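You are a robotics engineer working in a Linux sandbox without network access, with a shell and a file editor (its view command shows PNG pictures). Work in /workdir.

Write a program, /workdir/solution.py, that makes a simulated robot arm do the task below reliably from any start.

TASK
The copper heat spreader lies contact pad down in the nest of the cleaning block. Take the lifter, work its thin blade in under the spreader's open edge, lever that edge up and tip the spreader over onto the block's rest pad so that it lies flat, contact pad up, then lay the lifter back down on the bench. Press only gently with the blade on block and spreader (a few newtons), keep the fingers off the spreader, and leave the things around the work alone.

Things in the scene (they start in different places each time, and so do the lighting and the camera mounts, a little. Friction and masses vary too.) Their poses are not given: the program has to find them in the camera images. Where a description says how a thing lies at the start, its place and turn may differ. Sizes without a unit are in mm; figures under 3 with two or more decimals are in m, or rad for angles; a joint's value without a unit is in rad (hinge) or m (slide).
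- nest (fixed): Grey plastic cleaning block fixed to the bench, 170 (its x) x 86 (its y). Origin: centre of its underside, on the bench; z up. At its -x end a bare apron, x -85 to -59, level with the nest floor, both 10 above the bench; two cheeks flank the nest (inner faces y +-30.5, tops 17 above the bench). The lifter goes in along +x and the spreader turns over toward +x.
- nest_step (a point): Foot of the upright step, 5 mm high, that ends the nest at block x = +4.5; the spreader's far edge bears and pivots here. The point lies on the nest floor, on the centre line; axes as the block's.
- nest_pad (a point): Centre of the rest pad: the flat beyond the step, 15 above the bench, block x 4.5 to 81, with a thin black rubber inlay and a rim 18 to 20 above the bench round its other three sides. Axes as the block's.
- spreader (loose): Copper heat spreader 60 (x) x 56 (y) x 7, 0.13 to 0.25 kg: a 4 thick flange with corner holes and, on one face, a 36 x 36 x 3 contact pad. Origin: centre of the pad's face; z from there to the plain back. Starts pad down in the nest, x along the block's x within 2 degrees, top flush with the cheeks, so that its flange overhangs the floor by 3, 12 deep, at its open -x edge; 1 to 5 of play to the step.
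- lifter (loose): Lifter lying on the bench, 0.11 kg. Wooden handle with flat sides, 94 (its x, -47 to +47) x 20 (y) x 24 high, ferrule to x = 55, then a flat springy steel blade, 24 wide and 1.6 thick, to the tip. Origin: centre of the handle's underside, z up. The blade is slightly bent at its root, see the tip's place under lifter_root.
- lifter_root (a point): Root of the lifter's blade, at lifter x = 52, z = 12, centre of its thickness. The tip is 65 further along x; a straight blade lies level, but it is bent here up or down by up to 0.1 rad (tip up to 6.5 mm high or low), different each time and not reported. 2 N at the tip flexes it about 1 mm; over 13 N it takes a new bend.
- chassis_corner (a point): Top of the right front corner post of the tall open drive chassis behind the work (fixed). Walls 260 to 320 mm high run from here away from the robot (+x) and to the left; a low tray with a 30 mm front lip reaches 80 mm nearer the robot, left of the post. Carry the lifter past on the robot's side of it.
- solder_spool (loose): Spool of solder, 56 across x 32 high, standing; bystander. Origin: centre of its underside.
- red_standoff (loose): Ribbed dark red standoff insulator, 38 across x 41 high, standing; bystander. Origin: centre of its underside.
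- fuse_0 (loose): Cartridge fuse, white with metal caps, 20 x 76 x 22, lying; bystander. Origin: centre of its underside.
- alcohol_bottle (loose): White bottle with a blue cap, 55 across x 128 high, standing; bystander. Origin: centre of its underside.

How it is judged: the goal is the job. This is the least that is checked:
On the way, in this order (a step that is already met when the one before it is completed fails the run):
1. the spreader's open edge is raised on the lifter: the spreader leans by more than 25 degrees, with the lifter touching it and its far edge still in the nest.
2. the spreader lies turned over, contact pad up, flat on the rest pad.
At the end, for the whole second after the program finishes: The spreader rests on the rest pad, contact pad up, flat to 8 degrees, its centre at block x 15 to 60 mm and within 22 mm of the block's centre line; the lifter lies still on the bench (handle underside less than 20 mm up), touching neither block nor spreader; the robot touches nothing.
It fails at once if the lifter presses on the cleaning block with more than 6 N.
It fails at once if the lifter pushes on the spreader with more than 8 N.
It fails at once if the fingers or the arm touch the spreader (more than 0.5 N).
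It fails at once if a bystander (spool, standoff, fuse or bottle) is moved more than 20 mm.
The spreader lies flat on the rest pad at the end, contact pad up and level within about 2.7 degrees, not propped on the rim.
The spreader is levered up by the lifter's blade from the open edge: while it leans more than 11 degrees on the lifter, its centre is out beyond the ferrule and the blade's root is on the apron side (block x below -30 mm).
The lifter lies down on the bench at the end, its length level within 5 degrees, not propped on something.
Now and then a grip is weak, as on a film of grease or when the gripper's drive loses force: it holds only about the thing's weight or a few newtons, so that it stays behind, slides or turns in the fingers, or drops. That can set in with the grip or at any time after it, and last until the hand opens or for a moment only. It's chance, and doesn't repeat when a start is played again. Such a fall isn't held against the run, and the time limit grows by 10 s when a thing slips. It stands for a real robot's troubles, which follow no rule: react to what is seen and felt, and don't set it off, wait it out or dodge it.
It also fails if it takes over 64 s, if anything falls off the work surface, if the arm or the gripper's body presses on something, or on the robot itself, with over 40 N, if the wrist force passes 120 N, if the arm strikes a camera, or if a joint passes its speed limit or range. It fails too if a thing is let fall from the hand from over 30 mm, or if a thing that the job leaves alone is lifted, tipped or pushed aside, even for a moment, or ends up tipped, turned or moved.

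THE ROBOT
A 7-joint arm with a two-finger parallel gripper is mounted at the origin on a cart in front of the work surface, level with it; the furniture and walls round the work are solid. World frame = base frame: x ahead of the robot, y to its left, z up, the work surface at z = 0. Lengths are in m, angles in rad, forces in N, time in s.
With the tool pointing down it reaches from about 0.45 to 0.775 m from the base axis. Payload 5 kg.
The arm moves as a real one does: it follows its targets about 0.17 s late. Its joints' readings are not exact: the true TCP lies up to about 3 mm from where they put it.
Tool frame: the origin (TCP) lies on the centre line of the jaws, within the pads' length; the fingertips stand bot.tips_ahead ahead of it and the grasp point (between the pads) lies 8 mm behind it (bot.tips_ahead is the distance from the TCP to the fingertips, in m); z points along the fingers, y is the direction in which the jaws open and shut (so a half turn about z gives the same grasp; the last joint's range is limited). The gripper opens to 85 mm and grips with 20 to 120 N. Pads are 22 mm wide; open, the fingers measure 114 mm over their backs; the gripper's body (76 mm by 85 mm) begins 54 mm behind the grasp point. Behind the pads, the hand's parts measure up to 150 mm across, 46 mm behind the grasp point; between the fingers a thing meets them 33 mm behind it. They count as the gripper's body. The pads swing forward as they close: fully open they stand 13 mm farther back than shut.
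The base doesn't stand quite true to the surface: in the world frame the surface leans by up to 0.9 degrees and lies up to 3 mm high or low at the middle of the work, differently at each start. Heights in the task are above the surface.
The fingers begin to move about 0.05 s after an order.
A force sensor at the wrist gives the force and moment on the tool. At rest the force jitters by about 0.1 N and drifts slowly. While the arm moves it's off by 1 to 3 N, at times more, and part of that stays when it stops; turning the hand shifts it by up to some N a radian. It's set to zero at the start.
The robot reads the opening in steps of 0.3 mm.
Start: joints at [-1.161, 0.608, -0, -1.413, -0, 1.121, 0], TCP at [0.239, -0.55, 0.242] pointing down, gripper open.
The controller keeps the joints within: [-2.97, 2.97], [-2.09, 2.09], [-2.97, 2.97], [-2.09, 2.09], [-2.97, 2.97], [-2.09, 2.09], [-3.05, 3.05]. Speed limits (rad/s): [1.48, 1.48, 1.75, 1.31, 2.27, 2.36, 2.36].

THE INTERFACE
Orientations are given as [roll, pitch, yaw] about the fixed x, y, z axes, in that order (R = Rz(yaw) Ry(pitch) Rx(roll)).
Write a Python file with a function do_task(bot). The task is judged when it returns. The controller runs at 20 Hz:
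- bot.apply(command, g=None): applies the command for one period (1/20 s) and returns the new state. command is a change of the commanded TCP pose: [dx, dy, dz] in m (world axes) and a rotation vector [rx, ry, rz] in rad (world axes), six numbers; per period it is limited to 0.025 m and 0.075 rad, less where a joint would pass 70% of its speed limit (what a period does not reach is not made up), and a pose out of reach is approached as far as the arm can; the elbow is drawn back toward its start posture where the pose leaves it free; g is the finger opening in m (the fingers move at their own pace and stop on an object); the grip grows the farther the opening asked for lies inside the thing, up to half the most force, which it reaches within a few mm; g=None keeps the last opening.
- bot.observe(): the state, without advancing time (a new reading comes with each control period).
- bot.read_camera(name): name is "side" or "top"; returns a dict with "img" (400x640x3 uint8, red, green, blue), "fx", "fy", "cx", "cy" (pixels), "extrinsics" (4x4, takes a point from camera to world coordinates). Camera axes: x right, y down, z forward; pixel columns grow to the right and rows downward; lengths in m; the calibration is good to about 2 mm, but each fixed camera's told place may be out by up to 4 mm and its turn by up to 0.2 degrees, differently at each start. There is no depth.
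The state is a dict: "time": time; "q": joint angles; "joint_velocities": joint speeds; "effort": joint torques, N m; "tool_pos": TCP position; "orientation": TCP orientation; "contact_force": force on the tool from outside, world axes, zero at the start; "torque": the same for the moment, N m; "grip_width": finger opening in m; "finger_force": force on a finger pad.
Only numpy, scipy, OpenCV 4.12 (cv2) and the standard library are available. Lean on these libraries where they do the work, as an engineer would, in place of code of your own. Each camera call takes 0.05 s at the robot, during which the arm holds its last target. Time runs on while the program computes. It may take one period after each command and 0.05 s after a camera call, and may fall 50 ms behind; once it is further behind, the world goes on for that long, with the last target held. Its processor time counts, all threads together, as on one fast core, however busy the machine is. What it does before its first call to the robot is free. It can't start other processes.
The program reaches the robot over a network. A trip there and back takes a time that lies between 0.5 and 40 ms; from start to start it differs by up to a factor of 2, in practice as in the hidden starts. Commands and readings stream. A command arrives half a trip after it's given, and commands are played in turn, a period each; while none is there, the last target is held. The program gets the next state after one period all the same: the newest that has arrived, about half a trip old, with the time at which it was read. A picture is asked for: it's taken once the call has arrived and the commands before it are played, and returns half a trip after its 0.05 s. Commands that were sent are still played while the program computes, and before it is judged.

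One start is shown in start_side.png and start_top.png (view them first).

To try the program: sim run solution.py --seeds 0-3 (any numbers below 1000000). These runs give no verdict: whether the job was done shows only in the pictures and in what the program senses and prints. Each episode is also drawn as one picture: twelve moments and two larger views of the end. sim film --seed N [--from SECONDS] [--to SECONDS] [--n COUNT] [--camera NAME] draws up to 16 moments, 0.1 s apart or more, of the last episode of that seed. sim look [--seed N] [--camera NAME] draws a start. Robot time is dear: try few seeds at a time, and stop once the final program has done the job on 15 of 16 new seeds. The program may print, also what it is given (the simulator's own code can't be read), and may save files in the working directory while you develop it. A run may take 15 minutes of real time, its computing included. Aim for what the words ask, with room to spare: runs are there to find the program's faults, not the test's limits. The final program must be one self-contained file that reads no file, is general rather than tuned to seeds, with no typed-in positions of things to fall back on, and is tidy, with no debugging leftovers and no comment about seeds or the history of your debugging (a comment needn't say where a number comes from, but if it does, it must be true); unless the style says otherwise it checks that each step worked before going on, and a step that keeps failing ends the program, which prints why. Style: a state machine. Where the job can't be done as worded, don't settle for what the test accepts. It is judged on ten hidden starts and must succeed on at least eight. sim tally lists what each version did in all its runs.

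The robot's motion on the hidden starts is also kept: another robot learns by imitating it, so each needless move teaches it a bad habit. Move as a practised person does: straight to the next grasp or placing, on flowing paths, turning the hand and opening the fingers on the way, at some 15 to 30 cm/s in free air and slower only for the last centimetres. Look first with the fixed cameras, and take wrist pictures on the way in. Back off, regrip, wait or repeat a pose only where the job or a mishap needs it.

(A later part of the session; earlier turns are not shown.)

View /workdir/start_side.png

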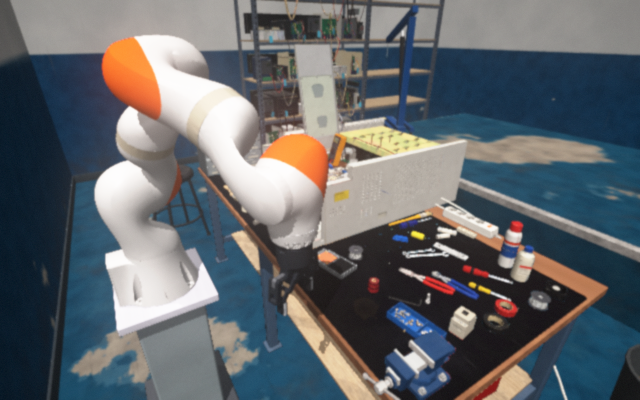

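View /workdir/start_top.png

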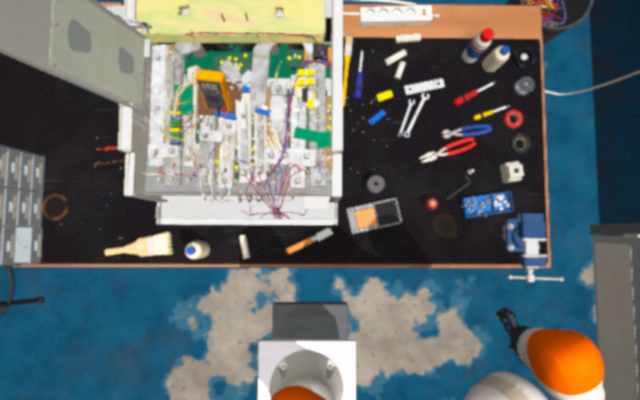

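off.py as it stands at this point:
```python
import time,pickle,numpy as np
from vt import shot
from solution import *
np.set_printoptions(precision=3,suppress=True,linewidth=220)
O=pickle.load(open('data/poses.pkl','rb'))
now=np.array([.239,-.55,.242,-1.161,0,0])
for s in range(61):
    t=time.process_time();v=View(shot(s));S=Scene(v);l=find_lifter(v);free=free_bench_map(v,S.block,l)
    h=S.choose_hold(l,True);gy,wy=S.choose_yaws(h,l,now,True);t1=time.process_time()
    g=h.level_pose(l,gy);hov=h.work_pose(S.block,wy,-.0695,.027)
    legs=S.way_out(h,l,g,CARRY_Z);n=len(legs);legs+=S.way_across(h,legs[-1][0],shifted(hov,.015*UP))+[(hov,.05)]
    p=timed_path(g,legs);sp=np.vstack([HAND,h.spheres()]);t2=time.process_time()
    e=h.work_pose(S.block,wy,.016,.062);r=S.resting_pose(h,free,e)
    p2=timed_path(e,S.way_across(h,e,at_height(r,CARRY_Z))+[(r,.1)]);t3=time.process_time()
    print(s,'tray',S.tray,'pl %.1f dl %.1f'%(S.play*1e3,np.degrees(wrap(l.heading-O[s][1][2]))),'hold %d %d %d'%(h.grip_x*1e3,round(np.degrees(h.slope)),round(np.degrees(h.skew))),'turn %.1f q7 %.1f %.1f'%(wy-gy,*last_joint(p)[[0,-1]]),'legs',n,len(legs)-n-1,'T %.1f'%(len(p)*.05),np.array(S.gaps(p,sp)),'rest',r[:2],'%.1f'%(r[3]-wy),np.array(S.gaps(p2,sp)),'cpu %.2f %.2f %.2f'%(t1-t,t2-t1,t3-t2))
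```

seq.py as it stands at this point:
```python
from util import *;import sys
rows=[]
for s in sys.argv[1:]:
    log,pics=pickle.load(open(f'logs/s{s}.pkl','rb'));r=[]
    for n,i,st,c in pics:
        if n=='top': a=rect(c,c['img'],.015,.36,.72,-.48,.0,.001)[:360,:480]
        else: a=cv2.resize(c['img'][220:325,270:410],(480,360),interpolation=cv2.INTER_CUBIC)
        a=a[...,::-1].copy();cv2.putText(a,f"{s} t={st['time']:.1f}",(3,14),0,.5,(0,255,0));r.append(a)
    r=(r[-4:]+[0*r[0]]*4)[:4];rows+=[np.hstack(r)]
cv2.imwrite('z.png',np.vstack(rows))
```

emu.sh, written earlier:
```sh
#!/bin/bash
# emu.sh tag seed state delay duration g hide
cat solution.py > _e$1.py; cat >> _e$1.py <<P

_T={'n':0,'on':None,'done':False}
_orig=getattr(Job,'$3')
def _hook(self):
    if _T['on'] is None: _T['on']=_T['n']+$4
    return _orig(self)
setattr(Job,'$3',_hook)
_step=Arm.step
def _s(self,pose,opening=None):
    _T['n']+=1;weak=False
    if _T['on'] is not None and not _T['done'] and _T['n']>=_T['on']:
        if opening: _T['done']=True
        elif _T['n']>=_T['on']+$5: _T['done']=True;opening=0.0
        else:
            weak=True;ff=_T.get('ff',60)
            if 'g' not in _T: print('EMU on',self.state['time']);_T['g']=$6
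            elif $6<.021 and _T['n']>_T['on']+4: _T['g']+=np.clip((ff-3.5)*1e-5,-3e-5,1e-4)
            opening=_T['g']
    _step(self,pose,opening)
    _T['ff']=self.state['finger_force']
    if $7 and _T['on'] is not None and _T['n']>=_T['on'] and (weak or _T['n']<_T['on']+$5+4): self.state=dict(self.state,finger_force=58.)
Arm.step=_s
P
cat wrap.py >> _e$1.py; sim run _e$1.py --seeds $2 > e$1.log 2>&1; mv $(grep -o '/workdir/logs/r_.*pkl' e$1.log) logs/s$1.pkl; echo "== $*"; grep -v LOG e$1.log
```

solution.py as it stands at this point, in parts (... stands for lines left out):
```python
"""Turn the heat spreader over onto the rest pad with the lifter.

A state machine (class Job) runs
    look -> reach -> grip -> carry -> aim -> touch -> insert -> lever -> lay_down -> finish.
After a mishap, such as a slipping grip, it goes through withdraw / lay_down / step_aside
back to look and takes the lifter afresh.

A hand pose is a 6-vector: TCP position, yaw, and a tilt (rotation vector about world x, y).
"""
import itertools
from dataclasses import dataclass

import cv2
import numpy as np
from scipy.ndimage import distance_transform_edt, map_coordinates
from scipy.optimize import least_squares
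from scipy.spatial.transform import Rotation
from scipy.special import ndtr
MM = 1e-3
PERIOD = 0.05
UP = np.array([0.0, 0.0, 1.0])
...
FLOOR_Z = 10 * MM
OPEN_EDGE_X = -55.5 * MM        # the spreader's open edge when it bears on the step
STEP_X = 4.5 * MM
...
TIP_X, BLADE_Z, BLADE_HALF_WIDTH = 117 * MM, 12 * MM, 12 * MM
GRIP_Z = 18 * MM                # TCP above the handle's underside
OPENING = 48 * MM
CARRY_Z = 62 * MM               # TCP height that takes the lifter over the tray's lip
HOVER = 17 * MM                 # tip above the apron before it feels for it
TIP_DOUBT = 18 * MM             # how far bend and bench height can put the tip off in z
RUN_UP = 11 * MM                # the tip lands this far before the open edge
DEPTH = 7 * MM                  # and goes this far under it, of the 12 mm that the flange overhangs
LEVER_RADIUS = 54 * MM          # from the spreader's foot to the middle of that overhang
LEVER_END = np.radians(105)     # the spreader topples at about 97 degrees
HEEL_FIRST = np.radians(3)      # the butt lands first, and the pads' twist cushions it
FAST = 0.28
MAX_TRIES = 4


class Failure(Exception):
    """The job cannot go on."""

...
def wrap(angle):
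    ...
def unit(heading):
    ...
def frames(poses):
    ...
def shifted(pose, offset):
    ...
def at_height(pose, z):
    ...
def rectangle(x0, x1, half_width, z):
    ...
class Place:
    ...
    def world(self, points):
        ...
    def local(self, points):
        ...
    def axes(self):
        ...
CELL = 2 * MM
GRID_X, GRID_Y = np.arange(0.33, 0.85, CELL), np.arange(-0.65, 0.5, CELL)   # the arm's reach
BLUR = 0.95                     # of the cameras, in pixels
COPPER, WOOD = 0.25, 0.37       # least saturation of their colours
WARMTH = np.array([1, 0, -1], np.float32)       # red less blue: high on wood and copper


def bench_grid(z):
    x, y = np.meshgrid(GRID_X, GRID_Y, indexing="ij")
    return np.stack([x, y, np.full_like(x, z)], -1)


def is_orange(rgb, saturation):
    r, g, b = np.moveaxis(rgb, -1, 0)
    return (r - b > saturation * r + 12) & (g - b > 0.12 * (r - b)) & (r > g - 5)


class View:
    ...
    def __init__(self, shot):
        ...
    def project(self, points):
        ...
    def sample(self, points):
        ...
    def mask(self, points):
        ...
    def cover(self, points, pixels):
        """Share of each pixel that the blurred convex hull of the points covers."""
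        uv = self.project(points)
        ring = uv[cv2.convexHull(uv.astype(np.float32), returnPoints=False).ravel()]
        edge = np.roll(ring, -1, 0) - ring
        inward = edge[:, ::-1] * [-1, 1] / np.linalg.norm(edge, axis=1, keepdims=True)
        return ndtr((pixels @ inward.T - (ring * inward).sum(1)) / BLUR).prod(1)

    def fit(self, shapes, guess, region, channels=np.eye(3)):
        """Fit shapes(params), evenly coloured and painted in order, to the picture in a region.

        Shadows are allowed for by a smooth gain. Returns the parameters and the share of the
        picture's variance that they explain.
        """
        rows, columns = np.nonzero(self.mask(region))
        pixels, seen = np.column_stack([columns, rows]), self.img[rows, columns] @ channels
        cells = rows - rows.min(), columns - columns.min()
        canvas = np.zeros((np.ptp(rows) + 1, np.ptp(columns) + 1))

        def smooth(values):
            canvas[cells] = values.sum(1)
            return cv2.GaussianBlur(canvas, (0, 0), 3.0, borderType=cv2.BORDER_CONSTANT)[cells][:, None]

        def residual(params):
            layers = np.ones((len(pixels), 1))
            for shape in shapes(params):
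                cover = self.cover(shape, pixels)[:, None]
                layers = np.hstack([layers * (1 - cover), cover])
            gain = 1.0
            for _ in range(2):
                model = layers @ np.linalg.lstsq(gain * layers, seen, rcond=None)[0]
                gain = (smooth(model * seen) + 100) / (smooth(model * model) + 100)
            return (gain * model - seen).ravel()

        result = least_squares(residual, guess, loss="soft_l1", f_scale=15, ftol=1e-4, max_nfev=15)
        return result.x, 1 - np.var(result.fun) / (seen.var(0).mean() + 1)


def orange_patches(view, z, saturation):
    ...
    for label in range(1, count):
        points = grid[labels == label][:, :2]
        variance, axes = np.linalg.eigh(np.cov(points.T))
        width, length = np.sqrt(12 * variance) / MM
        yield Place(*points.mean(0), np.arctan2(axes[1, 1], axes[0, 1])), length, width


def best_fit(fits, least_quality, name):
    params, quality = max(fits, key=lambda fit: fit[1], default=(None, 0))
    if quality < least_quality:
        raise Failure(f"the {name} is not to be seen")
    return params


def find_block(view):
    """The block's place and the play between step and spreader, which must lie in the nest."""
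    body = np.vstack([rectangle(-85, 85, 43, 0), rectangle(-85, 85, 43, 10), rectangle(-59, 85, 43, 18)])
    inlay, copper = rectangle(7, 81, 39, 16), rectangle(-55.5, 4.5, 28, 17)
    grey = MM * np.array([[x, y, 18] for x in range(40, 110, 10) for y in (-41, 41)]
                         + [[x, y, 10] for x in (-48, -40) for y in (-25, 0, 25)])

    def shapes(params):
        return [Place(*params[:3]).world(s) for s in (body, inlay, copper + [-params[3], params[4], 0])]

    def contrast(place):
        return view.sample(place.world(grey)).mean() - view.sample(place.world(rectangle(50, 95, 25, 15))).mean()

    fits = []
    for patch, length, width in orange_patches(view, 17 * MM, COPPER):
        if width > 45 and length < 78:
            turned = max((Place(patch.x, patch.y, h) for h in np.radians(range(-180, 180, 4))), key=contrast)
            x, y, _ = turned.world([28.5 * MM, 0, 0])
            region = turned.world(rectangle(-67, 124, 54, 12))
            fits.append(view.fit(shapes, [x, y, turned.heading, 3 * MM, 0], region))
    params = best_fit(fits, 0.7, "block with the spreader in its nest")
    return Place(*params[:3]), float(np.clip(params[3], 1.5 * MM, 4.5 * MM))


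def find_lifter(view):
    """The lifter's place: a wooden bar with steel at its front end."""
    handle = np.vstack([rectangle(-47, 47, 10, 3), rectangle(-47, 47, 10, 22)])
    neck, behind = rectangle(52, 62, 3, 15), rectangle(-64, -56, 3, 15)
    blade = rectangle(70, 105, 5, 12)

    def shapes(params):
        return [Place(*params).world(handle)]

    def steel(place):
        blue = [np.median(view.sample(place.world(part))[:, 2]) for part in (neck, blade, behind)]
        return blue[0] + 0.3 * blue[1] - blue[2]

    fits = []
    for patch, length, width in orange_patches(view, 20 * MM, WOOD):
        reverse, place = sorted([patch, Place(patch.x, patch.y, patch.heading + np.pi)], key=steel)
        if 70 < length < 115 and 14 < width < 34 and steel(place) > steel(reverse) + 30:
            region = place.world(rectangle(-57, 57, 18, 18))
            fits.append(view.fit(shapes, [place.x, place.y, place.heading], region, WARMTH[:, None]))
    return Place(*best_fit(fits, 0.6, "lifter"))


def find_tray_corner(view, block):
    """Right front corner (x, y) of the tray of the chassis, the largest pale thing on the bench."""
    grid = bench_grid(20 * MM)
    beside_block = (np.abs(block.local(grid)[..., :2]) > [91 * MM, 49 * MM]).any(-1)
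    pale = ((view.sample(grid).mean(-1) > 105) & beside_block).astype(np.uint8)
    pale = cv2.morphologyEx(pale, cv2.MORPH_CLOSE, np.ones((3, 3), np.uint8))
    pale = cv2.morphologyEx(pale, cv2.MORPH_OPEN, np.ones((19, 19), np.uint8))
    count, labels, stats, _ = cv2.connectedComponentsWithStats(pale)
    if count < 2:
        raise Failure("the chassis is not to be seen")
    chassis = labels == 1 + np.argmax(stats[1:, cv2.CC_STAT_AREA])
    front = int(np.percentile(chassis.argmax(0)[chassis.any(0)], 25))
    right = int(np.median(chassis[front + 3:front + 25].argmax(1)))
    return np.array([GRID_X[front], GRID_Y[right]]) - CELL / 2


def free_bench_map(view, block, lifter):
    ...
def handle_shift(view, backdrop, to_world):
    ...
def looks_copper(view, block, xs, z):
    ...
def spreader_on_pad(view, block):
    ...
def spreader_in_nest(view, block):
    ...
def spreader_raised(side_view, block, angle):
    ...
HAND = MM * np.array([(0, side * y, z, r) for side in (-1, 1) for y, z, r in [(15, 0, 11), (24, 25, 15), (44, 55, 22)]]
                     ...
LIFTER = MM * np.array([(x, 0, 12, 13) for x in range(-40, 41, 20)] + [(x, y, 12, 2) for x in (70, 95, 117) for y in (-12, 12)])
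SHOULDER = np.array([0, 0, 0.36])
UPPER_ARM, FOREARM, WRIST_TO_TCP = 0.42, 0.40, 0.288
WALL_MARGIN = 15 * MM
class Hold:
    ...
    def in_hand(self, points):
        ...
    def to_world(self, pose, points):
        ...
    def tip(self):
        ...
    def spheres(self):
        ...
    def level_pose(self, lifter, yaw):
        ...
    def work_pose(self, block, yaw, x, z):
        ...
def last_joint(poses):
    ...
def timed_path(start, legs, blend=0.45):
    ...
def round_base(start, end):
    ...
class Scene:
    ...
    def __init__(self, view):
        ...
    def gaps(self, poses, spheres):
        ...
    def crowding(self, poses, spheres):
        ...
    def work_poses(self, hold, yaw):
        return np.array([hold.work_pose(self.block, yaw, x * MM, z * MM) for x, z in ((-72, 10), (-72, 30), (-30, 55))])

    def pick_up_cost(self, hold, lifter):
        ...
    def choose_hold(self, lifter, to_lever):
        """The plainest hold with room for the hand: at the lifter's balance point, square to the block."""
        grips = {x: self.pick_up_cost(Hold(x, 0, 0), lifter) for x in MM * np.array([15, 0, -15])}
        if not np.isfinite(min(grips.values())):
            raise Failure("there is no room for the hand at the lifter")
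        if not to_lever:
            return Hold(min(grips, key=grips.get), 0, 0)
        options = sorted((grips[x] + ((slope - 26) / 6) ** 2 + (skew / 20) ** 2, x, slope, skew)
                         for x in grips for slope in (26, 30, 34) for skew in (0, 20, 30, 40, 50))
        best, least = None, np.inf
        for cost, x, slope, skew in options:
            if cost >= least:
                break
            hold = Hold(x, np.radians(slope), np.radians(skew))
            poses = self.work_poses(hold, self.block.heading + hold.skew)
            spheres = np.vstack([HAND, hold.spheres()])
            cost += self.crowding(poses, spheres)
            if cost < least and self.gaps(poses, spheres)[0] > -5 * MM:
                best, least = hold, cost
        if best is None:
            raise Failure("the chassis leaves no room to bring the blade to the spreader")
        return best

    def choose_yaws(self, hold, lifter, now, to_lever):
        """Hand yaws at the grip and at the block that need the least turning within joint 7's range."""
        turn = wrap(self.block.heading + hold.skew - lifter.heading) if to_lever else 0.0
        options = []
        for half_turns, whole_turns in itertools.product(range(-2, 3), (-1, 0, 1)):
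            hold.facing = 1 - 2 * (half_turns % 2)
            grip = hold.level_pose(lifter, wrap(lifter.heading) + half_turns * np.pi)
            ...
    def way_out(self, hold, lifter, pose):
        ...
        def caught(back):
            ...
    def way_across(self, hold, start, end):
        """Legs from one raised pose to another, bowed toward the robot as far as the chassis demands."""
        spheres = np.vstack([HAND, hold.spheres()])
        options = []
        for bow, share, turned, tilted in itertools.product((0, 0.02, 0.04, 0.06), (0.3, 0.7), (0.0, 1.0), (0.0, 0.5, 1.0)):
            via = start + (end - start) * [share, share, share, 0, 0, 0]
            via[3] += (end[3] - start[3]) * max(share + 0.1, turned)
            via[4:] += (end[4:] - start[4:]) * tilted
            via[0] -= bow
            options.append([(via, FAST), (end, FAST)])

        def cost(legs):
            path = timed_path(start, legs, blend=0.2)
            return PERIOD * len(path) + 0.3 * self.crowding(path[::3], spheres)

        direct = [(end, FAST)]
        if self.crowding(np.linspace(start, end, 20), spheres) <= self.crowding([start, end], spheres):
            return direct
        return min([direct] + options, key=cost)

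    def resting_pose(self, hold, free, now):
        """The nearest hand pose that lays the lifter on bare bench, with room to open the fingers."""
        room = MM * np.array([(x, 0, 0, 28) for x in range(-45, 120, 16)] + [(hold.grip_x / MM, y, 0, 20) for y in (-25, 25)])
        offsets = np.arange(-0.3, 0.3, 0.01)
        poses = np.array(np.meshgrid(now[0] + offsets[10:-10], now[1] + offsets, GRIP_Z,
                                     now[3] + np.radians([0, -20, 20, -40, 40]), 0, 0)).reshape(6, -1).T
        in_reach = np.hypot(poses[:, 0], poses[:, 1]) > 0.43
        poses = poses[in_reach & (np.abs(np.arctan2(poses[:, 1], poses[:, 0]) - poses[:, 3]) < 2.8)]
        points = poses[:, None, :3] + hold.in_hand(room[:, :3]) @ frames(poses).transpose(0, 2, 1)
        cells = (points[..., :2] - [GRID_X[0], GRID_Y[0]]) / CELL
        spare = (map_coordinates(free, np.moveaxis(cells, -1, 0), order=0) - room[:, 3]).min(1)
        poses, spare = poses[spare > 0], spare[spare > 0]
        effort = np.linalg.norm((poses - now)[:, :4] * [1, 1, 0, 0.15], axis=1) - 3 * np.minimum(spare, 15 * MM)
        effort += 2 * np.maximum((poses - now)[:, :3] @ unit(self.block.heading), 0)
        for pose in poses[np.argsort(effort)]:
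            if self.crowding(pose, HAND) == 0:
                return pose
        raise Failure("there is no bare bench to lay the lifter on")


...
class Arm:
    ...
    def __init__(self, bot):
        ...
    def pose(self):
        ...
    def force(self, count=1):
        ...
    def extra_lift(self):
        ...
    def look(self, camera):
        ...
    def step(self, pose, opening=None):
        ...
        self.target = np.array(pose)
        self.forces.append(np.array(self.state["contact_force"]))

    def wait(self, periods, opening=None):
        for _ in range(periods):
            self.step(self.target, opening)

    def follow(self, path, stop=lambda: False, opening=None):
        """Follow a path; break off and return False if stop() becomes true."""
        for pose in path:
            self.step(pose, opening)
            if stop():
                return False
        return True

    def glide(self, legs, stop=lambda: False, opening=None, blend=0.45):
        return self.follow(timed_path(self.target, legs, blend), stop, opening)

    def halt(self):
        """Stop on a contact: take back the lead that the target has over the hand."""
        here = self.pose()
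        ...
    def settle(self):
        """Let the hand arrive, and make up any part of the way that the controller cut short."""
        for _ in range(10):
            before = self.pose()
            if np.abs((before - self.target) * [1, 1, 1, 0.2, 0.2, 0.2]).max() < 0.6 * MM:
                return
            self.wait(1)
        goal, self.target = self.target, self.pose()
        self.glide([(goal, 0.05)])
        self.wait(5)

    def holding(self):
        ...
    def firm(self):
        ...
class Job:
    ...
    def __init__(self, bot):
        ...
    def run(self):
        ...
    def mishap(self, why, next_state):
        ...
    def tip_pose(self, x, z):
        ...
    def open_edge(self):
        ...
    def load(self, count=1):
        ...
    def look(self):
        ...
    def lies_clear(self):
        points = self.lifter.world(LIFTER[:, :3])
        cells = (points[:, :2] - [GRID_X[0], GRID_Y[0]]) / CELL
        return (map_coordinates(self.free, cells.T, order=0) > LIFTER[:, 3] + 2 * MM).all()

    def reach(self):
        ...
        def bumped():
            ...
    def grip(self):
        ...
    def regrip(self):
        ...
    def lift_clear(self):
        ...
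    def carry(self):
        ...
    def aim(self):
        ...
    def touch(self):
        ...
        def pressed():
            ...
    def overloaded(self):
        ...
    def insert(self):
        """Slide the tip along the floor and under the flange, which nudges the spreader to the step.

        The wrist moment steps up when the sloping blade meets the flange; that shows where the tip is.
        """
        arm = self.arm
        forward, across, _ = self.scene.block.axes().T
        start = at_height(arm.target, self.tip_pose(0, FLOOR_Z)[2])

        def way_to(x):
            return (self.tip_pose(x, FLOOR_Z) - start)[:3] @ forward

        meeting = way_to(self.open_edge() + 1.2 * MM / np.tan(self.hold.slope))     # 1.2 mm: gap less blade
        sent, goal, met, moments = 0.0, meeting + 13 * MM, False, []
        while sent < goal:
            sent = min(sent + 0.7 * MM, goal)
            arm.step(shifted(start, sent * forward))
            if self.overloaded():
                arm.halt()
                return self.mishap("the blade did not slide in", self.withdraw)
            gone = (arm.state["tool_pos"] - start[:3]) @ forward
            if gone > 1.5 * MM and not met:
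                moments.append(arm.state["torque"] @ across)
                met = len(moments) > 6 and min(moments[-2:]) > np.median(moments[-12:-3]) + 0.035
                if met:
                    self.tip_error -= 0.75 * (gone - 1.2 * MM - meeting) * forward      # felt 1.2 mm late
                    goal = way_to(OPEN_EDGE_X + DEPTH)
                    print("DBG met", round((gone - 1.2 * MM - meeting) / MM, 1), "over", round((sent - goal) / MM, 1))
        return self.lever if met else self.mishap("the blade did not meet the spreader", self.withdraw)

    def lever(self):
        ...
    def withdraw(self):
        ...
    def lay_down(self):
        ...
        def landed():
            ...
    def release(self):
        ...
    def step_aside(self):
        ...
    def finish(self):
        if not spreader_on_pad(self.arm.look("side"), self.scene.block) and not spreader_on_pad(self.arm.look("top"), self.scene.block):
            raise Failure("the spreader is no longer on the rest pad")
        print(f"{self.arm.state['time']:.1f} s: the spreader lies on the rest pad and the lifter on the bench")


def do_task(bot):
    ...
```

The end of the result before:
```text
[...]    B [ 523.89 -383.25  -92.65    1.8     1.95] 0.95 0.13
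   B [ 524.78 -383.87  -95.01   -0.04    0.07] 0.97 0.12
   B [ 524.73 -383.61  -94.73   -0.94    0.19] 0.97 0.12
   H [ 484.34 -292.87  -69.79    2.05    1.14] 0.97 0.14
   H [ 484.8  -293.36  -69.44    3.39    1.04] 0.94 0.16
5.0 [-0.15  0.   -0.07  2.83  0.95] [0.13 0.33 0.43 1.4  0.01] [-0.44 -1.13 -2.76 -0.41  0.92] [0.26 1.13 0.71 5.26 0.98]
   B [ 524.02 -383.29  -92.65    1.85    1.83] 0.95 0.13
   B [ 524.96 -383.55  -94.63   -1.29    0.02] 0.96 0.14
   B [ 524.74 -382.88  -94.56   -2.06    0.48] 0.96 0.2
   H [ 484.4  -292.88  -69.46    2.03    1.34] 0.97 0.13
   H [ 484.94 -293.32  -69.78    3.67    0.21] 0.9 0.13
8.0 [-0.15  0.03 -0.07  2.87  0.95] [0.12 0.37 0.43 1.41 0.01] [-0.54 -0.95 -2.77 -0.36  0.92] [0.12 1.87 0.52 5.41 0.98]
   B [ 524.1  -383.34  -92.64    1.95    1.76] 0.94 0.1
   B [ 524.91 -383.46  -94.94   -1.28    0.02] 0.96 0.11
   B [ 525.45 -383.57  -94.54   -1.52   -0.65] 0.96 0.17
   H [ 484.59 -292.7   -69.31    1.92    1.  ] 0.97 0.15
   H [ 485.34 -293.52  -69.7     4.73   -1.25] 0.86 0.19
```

```bash
cd /workdir; python3 - <<'E'
t=open('solution.py').read()
def rep(a,b):
    global t
    assert t.count(a)==1,a
    t=t.replace(a,b)
def between(a,b,new):
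    global t
    i=t.index(a);j=t.index(b,i);t=t[:i]+new+t[j:]
between("def find_lifter","def find_tray_corner",'''def find_lifter(view):
    """The lifter's place: a wooden bar with steel at its front end."""
    neck, blade, behind = rectangle(52, 64, 2, 15), rectangle(72, 108, 5, 12), rectangle(-64, -52, 2, 15)

    def steel(place):
        blue = [np.median(view.sample(place.world(part))[:, 2]) for part in (neck, blade, behind)]
        return blue[0] + 0.3 * blue[1] - blue[2]

    bars = [(abs(length - 91) + 2 * abs(width - 26), patch) for patch, length, width in orange_patches(view, 20 * MM, WOOD)
            if 70 < length < 115 and 16 < width < 36]
    if not bars:
        raise Failure("the lifter is not to be seen")
    bar = min(bars, key=lambda entry: entry[0])[1]
    bar = max(bar, Place(bar.x, bar.y, bar.heading + np.pi), key=steel)
    return Place(*bar.world([5 * MM, 0, 0])[:2], bar.heading)       # the ferrule hides the wood's front end


''')
between("def best_fit","def find_block","")
rep('''    params = best_fit(fits, 0.7, "block with the spreader in its nest")
''','''    params, quality = max(fits, key=lambda fit: fit[1], default=(None, 0))
    if quality < 0.75:
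        raise Failure("the block with the spreader in its nest is not to be seen")
''')
rep("def fit(self, shapes, guess, region, channels=np.eye(3)):","def fit(self, shapes, guess, region):")
rep("self.img[rows, columns] @ channels","self.img[rows, columns]")
open('solution.py','w').write(t)
E
OMP_NUM_THREADS=1 python3 off.py | awk '{print $1,$8,$9,$10,$11,$12,$13}' | column -c 200; ./emu.sh E 7 lay_down 2 6 .026 0 > oA &  ./emu.sh H 14 carry 22 6 .026 0 > oD & ./emu.sh I 18 carry 26 999 .0198 1 > oB & ./emu.sh J 19 lever 16 22 .0200 1 > oC; wait; cat oA oD oB oC; python3 seq.py E H I J
```

View /workdir/z.png

```text
== E 7 lay_down 2 6 .026 0
seed 7: ran (24.86 s, 0.12 s of it while the program computed)
  peaks (forces smoothed over 0.04 s; joint_speed as a share of its limit): {'wrist_N': 14.51, 'joint_speed': 0.58}
  printed:
    DBG shift [1. 2. 0.] 0.91 0.015 [26. 20.] play 3.3 7.4833
    DBG rise 3.6 [-0.09 -0.3   1.49] 10.0
    DBG met 6.2 over -2.5
    EMU on 14.8167
    15.3 s: the lifter slid out of the fingers
    DBG laid [ 509.5 -191.2   19.6] [-0.7 -2.6  7.2] 22.3833
    23.5 s: the spreader lies on the rest pad and the lifter on the bench
seed 7 drawn, picture: /workdir/pics/film_39_7.png
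1 run
== H 14 carry 22 6 .026 0
seed 14: ran (21.24 s, 0.4 s of it while the program computed)
  peaks (forces smoothed over 0.04 s; joint_speed as a share of its limit): {'wrist_N': 14.63, 'joint_speed': 0.67}
  printed:
    4.6 s: the grip gave way while carrying
    EMU on 5.3583
    5.5 s: the grip gave way while carrying
    DBG shift [-2.2 -0.2  0. ] 0.75 0.015 [26.  0.] play 2.0 9.7083
    DBG rise 3.9 [-0.16 -0.03  1.81] 12.2667
    DBG met 2.1 over -2.3
    DBG laid [ 510.9 -147.9   22.2] [ 0.8 -1.6  5.5] 18.825
    19.9 s: the spreader lies on the rest pad and the lifter on the bench
seed 14 drawn, picture: /workdir/pics/film_41_14.png
1 run
== I 18 carry 26 999 .0198 1
seed 18: ran (32.22 s, 0.38 s of it while the program computed)
  peaks (forces smoothed over 0.04 s; joint_speed as a share of its limit): {'wrist_N': 38.19, 'joint_speed': 0.63}
  printed:
    EMU on 5.225
    DBG shift [-1.1  1.9  0. ] 0.93 0.015 [26.  0.] play 1.5 6.275
    9.9 s: the blade did not meet the apron firmly
    DBG laid [467.5 -36.5  11.1] [-6.2  0.3 37.8] 14.0833
    DBG shift [-3.1  1.8  0. ] 0.99 0.015 [26.  0.] play 1.5 21.3
    DBG rise -2.3 [-0.29 -0.62  1.63] 23.2583
    DBG met 1.7 over -1.9
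    DBG laid [ 582.2 -206.2   21.8] [-1.4 -1.8  7.3] 29.8167
    30.9 s: the spreader lies on the rest pad and the lifter on the bench
seed 18 drawn, picture: /workdir/pics/film_40_18.png
1 run
== J 19 lever 16 22 .0200 1
seed 19: ran (33.94 s, 0.88 s of it while the program computed)
  peaks (forces smoothed over 0.04 s; joint_speed as a share of its limit): {'wrist_N': 14.25, 'joint_speed': 0.68}
  printed:
    DBG shift [-7.1  1.5  0. ] 1.11 0.015 [26.  0.] play 3.7 8.6083
    DBG rise 5.5 [ 0.03 -0.35  1.45] 11.475
    DBG met 4.0 over -3.6
    EMU on 13.925
    14.4 s: the spreader is not coming up with the blade
    15.2 s: the lifter is no longer in the hand
    DBG shift [-3.1  0.8  0. ] 0.99 0.015 [26.  0.] play 1.5 22.325
    DBG rise 1.3 [ 0.02 -0.22  1.68] 24.6417
    DBG met 4.9 over -1.1
    DBG laid [467.5 -36.7  20.5] [-0.2 -2.9  7.3] 31.4583
    32.5 s: the spreader lies on the rest pad and the lifter on the bench
seed 19 drawn, picture: /workdir/pics/film_42_19.png
1 run
bash: column: command not found
Traceback (most recent call last):
  File "/workdir/off.py", line 11, in <module>
    legs=S.way_out(h,l,g,CARRY_Z);n=len(legs);legs+=S.way_across(h,legs[-1][0],shifted(hov,.015*UP))+[(hov,.05)]
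TypeError: Scene.way_out() takes 4 positional arguments but 5 were given
```

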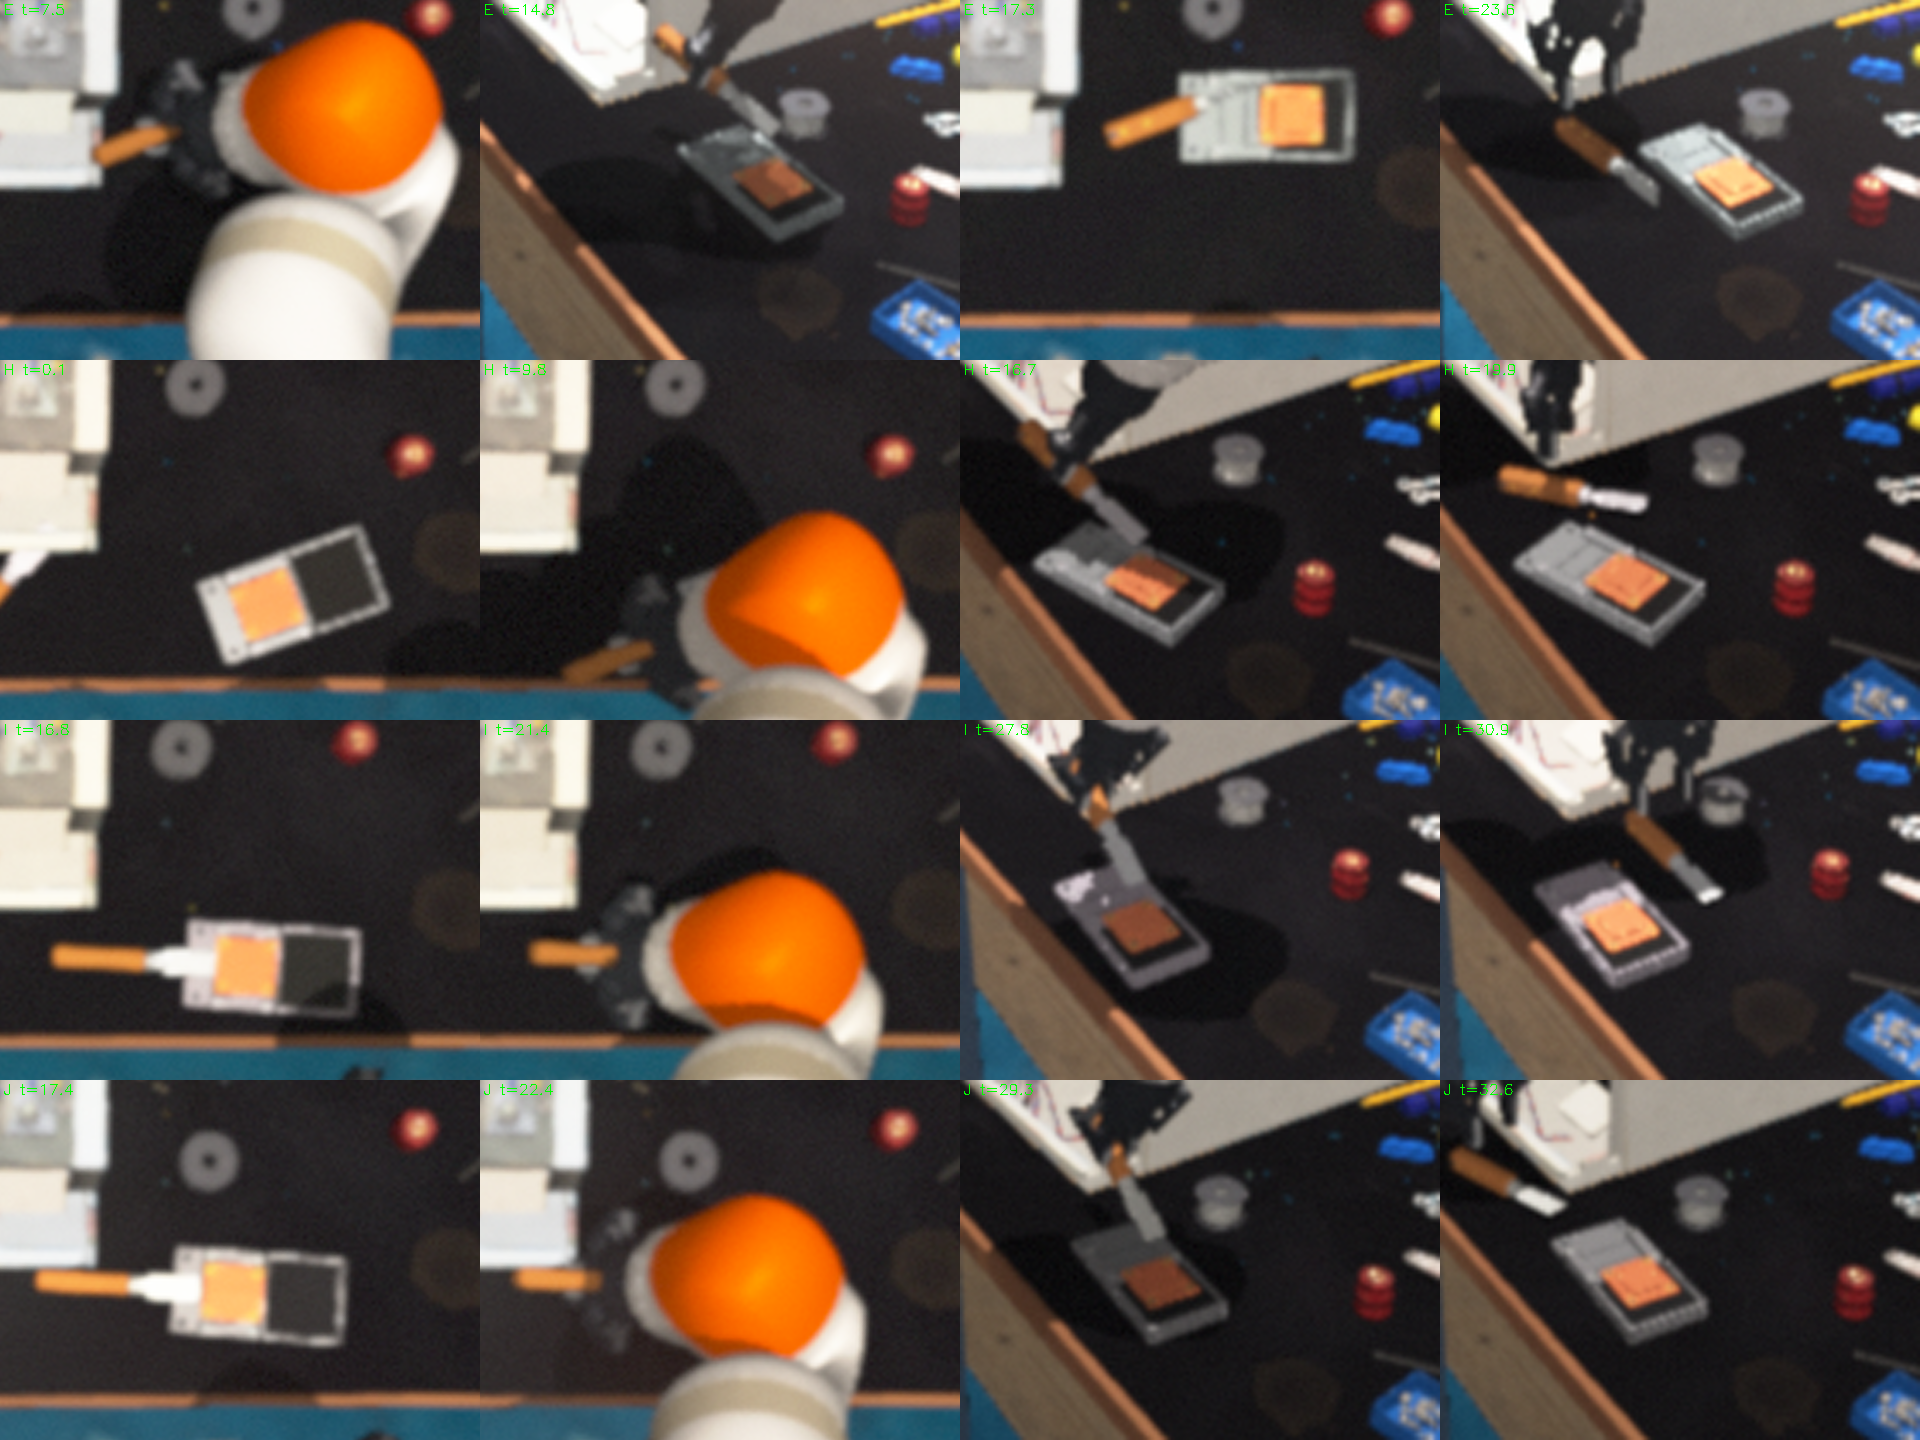

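```bash
cd /workdir; python3 - <<'E'
t=open('solution.py').read()
t=''.join(l for l in t.splitlines(True) if 'DBG' not in l)
def rep(a,b):
    global t
    assert t.count(a)==1,a
    t=t.replace(a,b)
def between(a,b,new):
    global t
    i=t.index(a);j=t.index(b,i);t=t[:i]+new+t[j:]
rep("0.75 * (gone","0.85 * (gone");rep("meeting + 13 * MM","meeting + 15 * MM")
rep("-> lay_down -> finish.","-> lay_down -> release -> finish.")
rep("""After a mishap, such as a slipping grip, it goes through withdraw / lay_down / step_aside
back to look and takes the lifter afresh.""","""A grip that fails on lifting is taken again on the spot (regrip). After any other mishap it goes
through withdraw / lay_down / step_aside back to look and takes the lifter afresh.""")
between("HAND = MM","SHOULDER",'''FINGER = [(15, 0, 11), (24, 25, 15), (44, 55, 22)]
STEM = [(85, 46), (115, 44), (145, 44), (175, 52), (205, 55), (250, 68), (288, 85)]
HAND = MM * np.array([(0, side * y, z, r) for side in (-1, 1) for y, z, r in FINGER] + [(0, 0, z, r) for z, r in STEM])
LIFTER = MM * np.array([(x, 0, 12, 13) for x in range(-40, 41, 20)]
                       + [(x, y, 12, 2) for x in (70, 95, 117) for y in (-12, 12)])
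''')
rep("""    bars = [(abs(length - 91) + 2 * abs(width - 26), patch) for patch, length, width in orange_patches(view, 20 * MM, WOOD)
""","""    bars = [(abs(length - 91) + 2 * abs(width - 26), patch)         # sizes of the blurred handle
            for patch, length, width in orange_patches(view, 20 * MM, WOOD)
""")
rep("""        return np.array([hold.work_pose(self.block, yaw, x * MM, z * MM) for x, z in ((-72, 10), (-72, 30), (-30, 55))])
""","""        \"\"\"The poses of the levering that come nearest to the chassis.\"\"\"
        tips = MM * np.array([(-72, 10), (-72, 30), (-30, 55)])
        return np.array([hold.work_pose(self.block, yaw, x, z) for x, z in tips])
""")
between("        spheres = np.vstack([HAND, hold.spheres()])\n        options = []\n        for bow","    def resting_pose",'''        spheres = np.vstack([HAND, hold.spheres()])
        options = [[(end, FAST)]]
        if self.crowding(np.linspace(start, end, 20), spheres) <= self.crowding([start, end], spheres):
            return options[0]
        for bow, share, turned, tilted in itertools.product((0, 0.02, 0.04, 0.06), (0.3, 0.7), (0, 1), (0, 0.5, 1)):
            via = start + (end - start) * [share, share, share, max(share + 0.1, turned), tilted, tilted]
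            options.append([(shifted(via, [-bow, 0, 0]), FAST), (end, FAST)])

        def cost(legs):
            path = timed_path(start, legs, blend=0.2)
            return PERIOD * len(path) + 0.3 * self.crowding(path[::3], spheres)

        return min(options, key=cost)

''')
rep("""        room = MM * np.array([(x, 0, 0, 28) for x in range(-45, 120, 16)] + [(hold.grip_x / MM, y, 0, 20) for y in (-25, 25)])
""","""        room = MM * np.array([(x, 0, 0, 28) for x in range(-45, 120, 16)]
                             + [(hold.grip_x / MM, y, 0, 20) for y in (-25, 25)])
""")
rep("""        cells = (points[..., :2] - [GRID_X[0], GRID_Y[0]]) / CELL
        spare = (map_coordinates(free, np.moveaxis(cells, -1, 0), order=0) - room[:, 3]).min(1)
""","""        spare = (map_value(free, points) - room[:, 3]).min(1)
""")
rep("""        points = self.lifter.world(LIFTER[:, :3])
        cells = (points[:, :2] - [GRID_X[0], GRID_Y[0]]) / CELL
        return (map_coordinates(self.free, cells.T, order=0) > LIFTER[:, 3] + 2 * MM).all()
""","""        return (map_value(self.free, self.lifter.world(LIFTER[:, :3])) > LIFTER[:, 3] + 2 * MM).all()
""")
rep("def is_orange(",'''def map_value(bench_map, points):
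    cells = (points[..., :2] - [GRID_X[0], GRID_Y[0]]) / CELL
    return map_coordinates(bench_map, np.moveaxis(cells, -1, 0), order=0)


def is_orange(''')
rep("""        if not spreader_on_pad(self.arm.look("side"), self.scene.block) and not spreader_on_pad(self.arm.look("top"), self.scene.block):""",
"""        if not any(spreader_on_pad(self.arm.look(camera), self.scene.block) for camera in ("side", "top")):""")
rep("""            before = self.pose()
            if np.abs((before - self.target)""","""            if np.abs((self.pose() - self.target)""")
rep("""        return self.follow(timed_path(self.target, legs, blend), stop, opening)
""","""        \"\"\"Move through legs of (pose, speed); break off and return False if stop() becomes true.\"\"\"
        for pose in timed_path(self.target, legs, blend):
            self.step(pose, opening)
            if stop():
                return False
        return True
""")
between("    def follow(self","    def glide(self","")
rep("FAST = 0.28","FAST = 0.28                     # m/s in free air")
open('solution.py','w').write(t)
E
awk 'length>120{print FNR": "length}' solution.py; sed -n '/^class Job/,$p' solution.py; sed -i 's/,g,CARRY_Z)/,g)/' off.py; OMP_NUM_THREADS=1 python3 off.py | awk '{printf "%s:%s | ",$1,$9} END{print NR}'
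```

```text
460: 121
class Job:
    """Each state is a method that returns the next state, or None at the end."""

    def __init__(self, bot):
        self.arm = Arm(bot)
        self.scene = self.backdrop = self.free = self.lifter = self.hold = self.grip_pose = None
        self.grip_yaw = self.work_yaw = 0.0
        self.tip_error = np.zeros(3)    # true tip less modelled tip, world axes
        self.unloaded = np.zeros(3)     # force reading with the blade in the air
        self.turned_over = False
        self.askew = False              # the lifter may have turned in the fingers
        self.tries = self.regrips = 0

    def run(self):
        state = self.look
        while state is not None:
            state = state()

    def mishap(self, why, next_state):
        print(f"{self.arm.state['time']:.1f} s: {why}")
        self.askew = True
        return next_state

    def tip_pose(self, x, z):
        return shifted(self.hold.work_pose(self.scene.block, self.work_yaw, x, z), -self.tip_error)

    def open_edge(self):
        return OPEN_EDGE_X - self.scene.play

    def load(self, count=1):
        return self.arm.force(count) - self.unloaded

    def look(self):
        """Find everything in the top picture and plan the grip."""
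        view = self.arm.look("top")
        if self.scene is None:
            self.scene = Scene(view)
        elif self.turned_over or spreader_on_pad(view, self.scene.block):
            self.turned_over = True
        elif spreader_in_nest(view, self.scene.block):
            self.scene.block, self.scene.play = find_block(view)
        else:
            raise Failure("the spreader lies neither in the nest nor on the rest pad")
        self.lifter = find_lifter(view)
        if self.free is None:
            self.free = free_bench_map(view, self.scene.block, self.lifter)
        view.img[view.mask(self.lifter.world(rectangle(-56, 56, 19, 15)))] = 0
        self.backdrop = view
        if self.turned_over and self.lies_clear():
            return self.finish
        self.tries += 1
        if self.tries > MAX_TRIES:
            raise Failure(f"the job is not done after {MAX_TRIES} tries")
        to_lever = not self.turned_over
        self.hold = self.scene.choose_hold(self.lifter, to_lever)
        self.grip_yaw, self.work_yaw = self.scene.choose_yaws(self.hold, self.lifter, self.arm.target, to_lever)
        return self.reach

    def lies_clear(self):
        return (map_value(self.free, self.lifter.world(LIFTER[:, :3])) > LIFTER[:, 3] + 2 * MM).all()

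    def reach(self):
        """Swing to the lifter and come down astride its handle."""
        arm = self.arm
        pose = self.hold.level_pose(self.lifter, self.grip_yaw)
        legs = round_base(arm.target, at_height(pose, 75 * MM)) + [(shifted(pose, 8 * MM * UP), 0.12), (pose, 0.025)]

        def bumped():
            return arm.state["tool_pos"][2] < 50 * MM and arm.extra_lift() > 6

        if not arm.glide(legs, bumped, OPENING):
            arm.halt()
            if arm.target[2] > GRIP_Z + 6 * MM:
                return self.mishap("a finger came down on something", self.step_aside)
            arm.glide([(shifted(arm.target, 3 * MM * UP), 0.03)], blend=0.15)
        self.grip_pose = arm.target
        return self.grip

    def grip(self):
        arm = self.arm
        self.askew, self.tip_error = False, np.zeros(3)
        for _ in range(12):
            arm.wait(1, opening=0.0)
            if arm.holding() and arm.state["finger_force"] > 45:
                break
        else:
            return self.mishap("the fingers did not close firmly", self.regrip if arm.holding() else self.step_aside)
        if self.turned_over:
            return self.lift_clear
        if arm.state["grip_width"] > 21.5 * MM:
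            arm.wait(6, OPENING)
            arm.glide([(at_height(arm.target, 80 * MM), 0.15)])
            raise Failure("the lifter has rolled onto its side, so its blade stands on edge")
        return self.carry

    def regrip(self):
        """Let go of a lifter that has hardly left its place, and come back to the grip."""
        self.regrips += 1
        if self.regrips > MAX_TRIES:
            return self.step_aside
        self.arm.glide([(self.grip_pose, 0.04)], opening=OPENING, blend=0.3)
        self.arm.wait(3)
        return self.grip

    def lift_clear(self):
        """Take up a lifter that only needs laying down properly."""
        self.arm.glide([(at_height(self.arm.target, CARRY_Z), 0.15)])
        return self.lay_down

    def carry(self):
        """Bring the blade over the apron, sloping down toward the spreader."""
        arm = self.arm
        hover = self.tip_pose(self.open_edge() - RUN_UP, FLOOR_Z + HOVER)
        legs = self.scene.way_out(self.hold, self.lifter, arm.target)
        legs += self.scene.way_across(self.hold, legs[-1][0], shifted(hover, 15 * MM * UP)) + [(hover, 0.05)]
        if not arm.glide(legs, lambda: not arm.firm()):
            moved = arm.pose() - self.grip_pose
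            in_place = np.hypot(*moved[:2]) < 4 * MM and moved[2] < 18 * MM
            return self.mishap("the grip gave way while carrying", self.regrip if in_place else self.lay_down)
        arm.settle()
        return self.aim

    def aim(self):
        """Find the held handle with the camera that found the block, so that the camera's error cancels."""
        view, pose = self.arm.look("top"), self.arm.pose()
        shift, match = handle_shift(view, self.backdrop, lambda points: self.hold.to_world(pose, points))
        if match < 0.1 or np.abs(shift).max() > 18 * MM:
            return self.mishap("the handle is not where it was gripped", self.lay_down)
        self.tip_error = shift
        return self.touch

    def touch(self):
        """Feel for the apron and leave the tip resting lightly on it."""
        arm = self.arm
        x = self.open_edge() - RUN_UP
        self.unloaded = arm.force(2)
        legs = [(self.tip_pose(x, FLOOR_Z + HOVER - 5 * MM), 0.02)]
        bottom = (self.tip_pose(x, FLOOR_Z - TIP_DOUBT), 0.01)
        first = len(arm.forces) - 2

        def pressed():
            self.unloaded = np.median(arm.forces[first:max(len(arm.forces) - 4, first + 2)][-12:], axis=0)
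            return not arm.firm() or (self.load()[2] > 1.2 and self.load(2)[2] > 0.9)

        while True:
            missed = arm.glide(legs + [bottom], pressed, blend=0.25)
            arm.halt()
            if missed or not arm.firm():
                return self.mishap("the blade did not meet the apron firmly", self.withdraw)
            arm.wait(5)
            if self.load(3)[2] > 0.6:
                break
            legs = []
        give = (self.load(3)[2] - 1.0) / 1400       # eases the tip to 1 N; blade and pads yield 1.4 N/mm
        rise = self.tip_pose(x, FLOOR_Z)[2] - (arm.target[2] + give)
        if rise < 2 * MM - HOVER:
            return self.mishap("the blade hangs too low", self.withdraw)
        # Most of the rise is the blade's bend, which on a sloping blade also moves the tip forward.
        self.tip_error += rise * (UP + 0.6 * np.tan(self.hold.slope) * unit(self.scene.block.heading))
        return self.insert

    def overloaded(self):
        return not self.arm.firm() or np.linalg.norm(self.load()) > 4

    def insert(self):
        """Slide the tip along the floor and under the flange, which nudges the spreader to the step.

        The wrist moment steps up when the sloping blade meets the flange; that shows where the tip is.
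        """
        arm = self.arm
        forward, across, _ = self.scene.block.axes().T
        start = at_height(arm.target, self.tip_pose(0, FLOOR_Z)[2])

        def way_to(x):
            return (self.tip_pose(x, FLOOR_Z) - start)[:3] @ forward

        meeting = way_to(self.open_edge() + 1.2 * MM / np.tan(self.hold.slope))     # 1.2 mm: gap less blade
        sent, goal, met, moments = 0.0, meeting + 15 * MM, False, []
        while sent < goal:
            sent = min(sent + 0.7 * MM, goal)
            arm.step(shifted(start, sent * forward))
            if self.overloaded():
                arm.halt()
                return self.mishap("the blade did not slide in", self.withdraw)
            gone = (arm.state["tool_pos"] - start[:3]) @ forward
            if gone > 1.5 * MM and not met:
                moments.append(arm.state["torque"] @ across)
                met = len(moments) > 6 and min(moments[-2:]) > np.median(moments[-12:-3]) + 0.035
                if met:
                    self.tip_error -= 0.85 * (gone - 1.2 * MM - meeting) * forward      # felt 1.2 mm late
                    goal = way_to(OPEN_EDGE_X + DEPTH)
        return self.lever if met else self.mishap("the blade did not meet the spreader", self.withdraw)

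    def lever(self):
        """Lead the tip round the spreader's foot until the spreader topples."""
        arm = self.arm
        legs = []
        for angle in np.linspace(0, LEVER_END, 22)[1:]:
            foot = STEP_X - 4 * MM * np.sin(angle)                  # the flange is 4 mm thick
            radius = np.interp(angle, [0, 0.2], [STEP_X - OPEN_EDGE_X - DEPTH, LEVER_RADIUS])
            speed = np.interp(angle, np.radians([0, 25, 70, 95]), [0.025, 0.045, 0.045, 0.03])
            legs.append((self.tip_pose(foot - radius * np.cos(angle), FLOOR_Z + radius * np.sin(angle)), speed))
        floor = arm.target[2]
        unsure = True
        for pose in timed_path(arm.target, legs, blend=0.25):
            arm.step(pose)
            if self.overloaded():
                arm.halt()
                return self.mishap("the grip gave way or the blade jammed while levering", self.withdraw)
            height = arm.state["tool_pos"][2] - floor
            if unsure and 20 * MM < height < 33 * MM and self.load(10)[2] > -0.2:
                arm.wait(2)
                angle = np.arcsin((arm.state["tool_pos"][2] - floor) / LEVER_RADIUS)
                if not spreader_raised(arm.look("side"), self.scene.block, angle):
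                    return self.mishap("the spreader is not coming up with the blade", self.withdraw)
                unsure = False
        for _ in range(3):
            arm.wait(3)
            if spreader_on_pad(arm.look("side"), self.scene.block):
                self.turned_over = True
                return self.lay_down
        return self.mishap("the spreader did not go over", self.withdraw)

    def withdraw(self):
        """Draw the blade back out of the nest, then raise it."""
        arm = self.arm
        if not arm.holding():
            return self.step_aside
        outside = self.tip_pose(self.open_edge() - RUN_UP, FLOOR_Z)
        back = at_height(outside, arm.target[2] + 1 * MM)
        arm.glide([(back, 0.06), (shifted(back, 25 * MM * UP), 0.1)], lambda: not arm.holding())
        return self.lay_down

    def lay_down(self):
        """Set the lifter down heel first on the nearest bare bench."""
        arm = self.arm
        if not arm.holding():
            return self.mishap("the lifter is no longer in the hand", self.step_aside)
        rest = shifted(self.scene.resting_pose(self.hold, self.free, arm.target), -self.tip_error * [1, 1, 0])
        rest[4:] = self.hold.facing * HEEL_FIRST * unit(rest[3] - np.pi / 2)[:2]
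        height = max(arm.target[2], CARRY_Z) if self.askew else CARRY_Z
        legs = [(at_height(arm.target, height), 0.15)] if arm.target[2] < height else []
        legs += self.scene.way_across(self.hold, legs[-1][0] if legs else arm.target, at_height(rest, height))
        legs += [(shifted(rest, 28 * MM * UP), 0.1), (shifted(rest, 10 * MM * UP), 0.03 if self.askew else 0.1),
                 (shifted(rest, -10 * MM * UP), 0.012)]

        def landed():
            """A lifter that has turned in the fingers meets the bench early; it is pressed back level."""
            return arm.extra_lift() > (2.5 if arm.state["tool_pos"][2] < GRIP_Z + 12 * MM else 10)

        missed = arm.glide(legs, lambda: landed() or not arm.holding())
        if not arm.holding():
            return self.mishap("the lifter slid out of the fingers", self.step_aside)
        arm.halt()
        if missed or arm.target[2] > GRIP_Z + 12 * MM:
            return self.mishap("the lifter did not come down flat", self.step_aside)
        return self.step_aside if self.askew or not self.turned_over else self.release

    def release(self):
        arm = self.arm
        arm.wait(5, OPENING)
        arm.glide([(at_height(arm.target, 80 * MM), 0.15)])
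        return self.finish

    def step_aside(self):
        """Let go, and take the arm out of the top camera's view of the work."""
        arm = self.arm
        arm.wait(5, OPENING)
        raised = at_height(arm.target, max(arm.target[2] + 20 * MM, 0.1))
        bearing = -np.pi / 4
        aside = np.r_[0.45 * unit(bearing)[:2], 0.16, np.clip(raised[3], bearing - 2, bearing + 2), 0, 0]
        arm.glide([(raised, 0.15)] + round_base(raised, aside))
        arm.settle()
        return self.look

    def finish(self):
        if not any(spreader_on_pad(self.arm.look(camera), self.scene.block) for camera in ("side", "top")):
            raise Failure("the spreader is no longer on the rest pad")
        print(f"{self.arm.state['time']:.1f} s: the spreader lies on the rest pad and the lifter on the bench")


def do_task(bot):
    try:
        Job(bot).run()
    except Failure as failure:
        print(f"Stopped: {failure}.")
0:-0.6 | 1:0.0 | 2:0.1 | 3:0.3 | 4:-0.3 | 5:-0.8 | 6:-0.0 | 7:0.6 | 8:-0.1 | 9:-0.6 | 10:-0.9 | 11:-0.1 | 12:0.2 | 13:-0.3 | 14:-0.6 | 15:1.1 | 16:-0.2 | 17:-0.3 | 18:0.1 | 19:-0.7 | 20:-0.3 | 21:-0.8 | 22:0.0 | 23:0.1 | 24:0.2 | 25:-0.1 | 26:0.4 | 27:0.5 | 28:0.6 | 29:-0.1 | 30:-0.1 | 31:-0.2 | 32:-0.3 | 33:0.2 | 34:-0.7 | 35:0.7 | 36:1.0 | 37:-0.2 | 38:0.3 | 39:-0.2 | 40:0.1 | 41:0.1 | 42:-0.4 | 43:0.5 | 44:-0.6 | 45:-0.4 | 46:0.2 | 47:0.4 | 48:-0.2 | 49:0.6 | 50:0.6 | 51:0.1 | 52:-0.4 | 53:-0.0 | 54:-0.5 | 55:0.6 | 56:0.2 | 57:0.9 | 58:-0.3 | 59:0.3 | 60:0.5 | 61
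```

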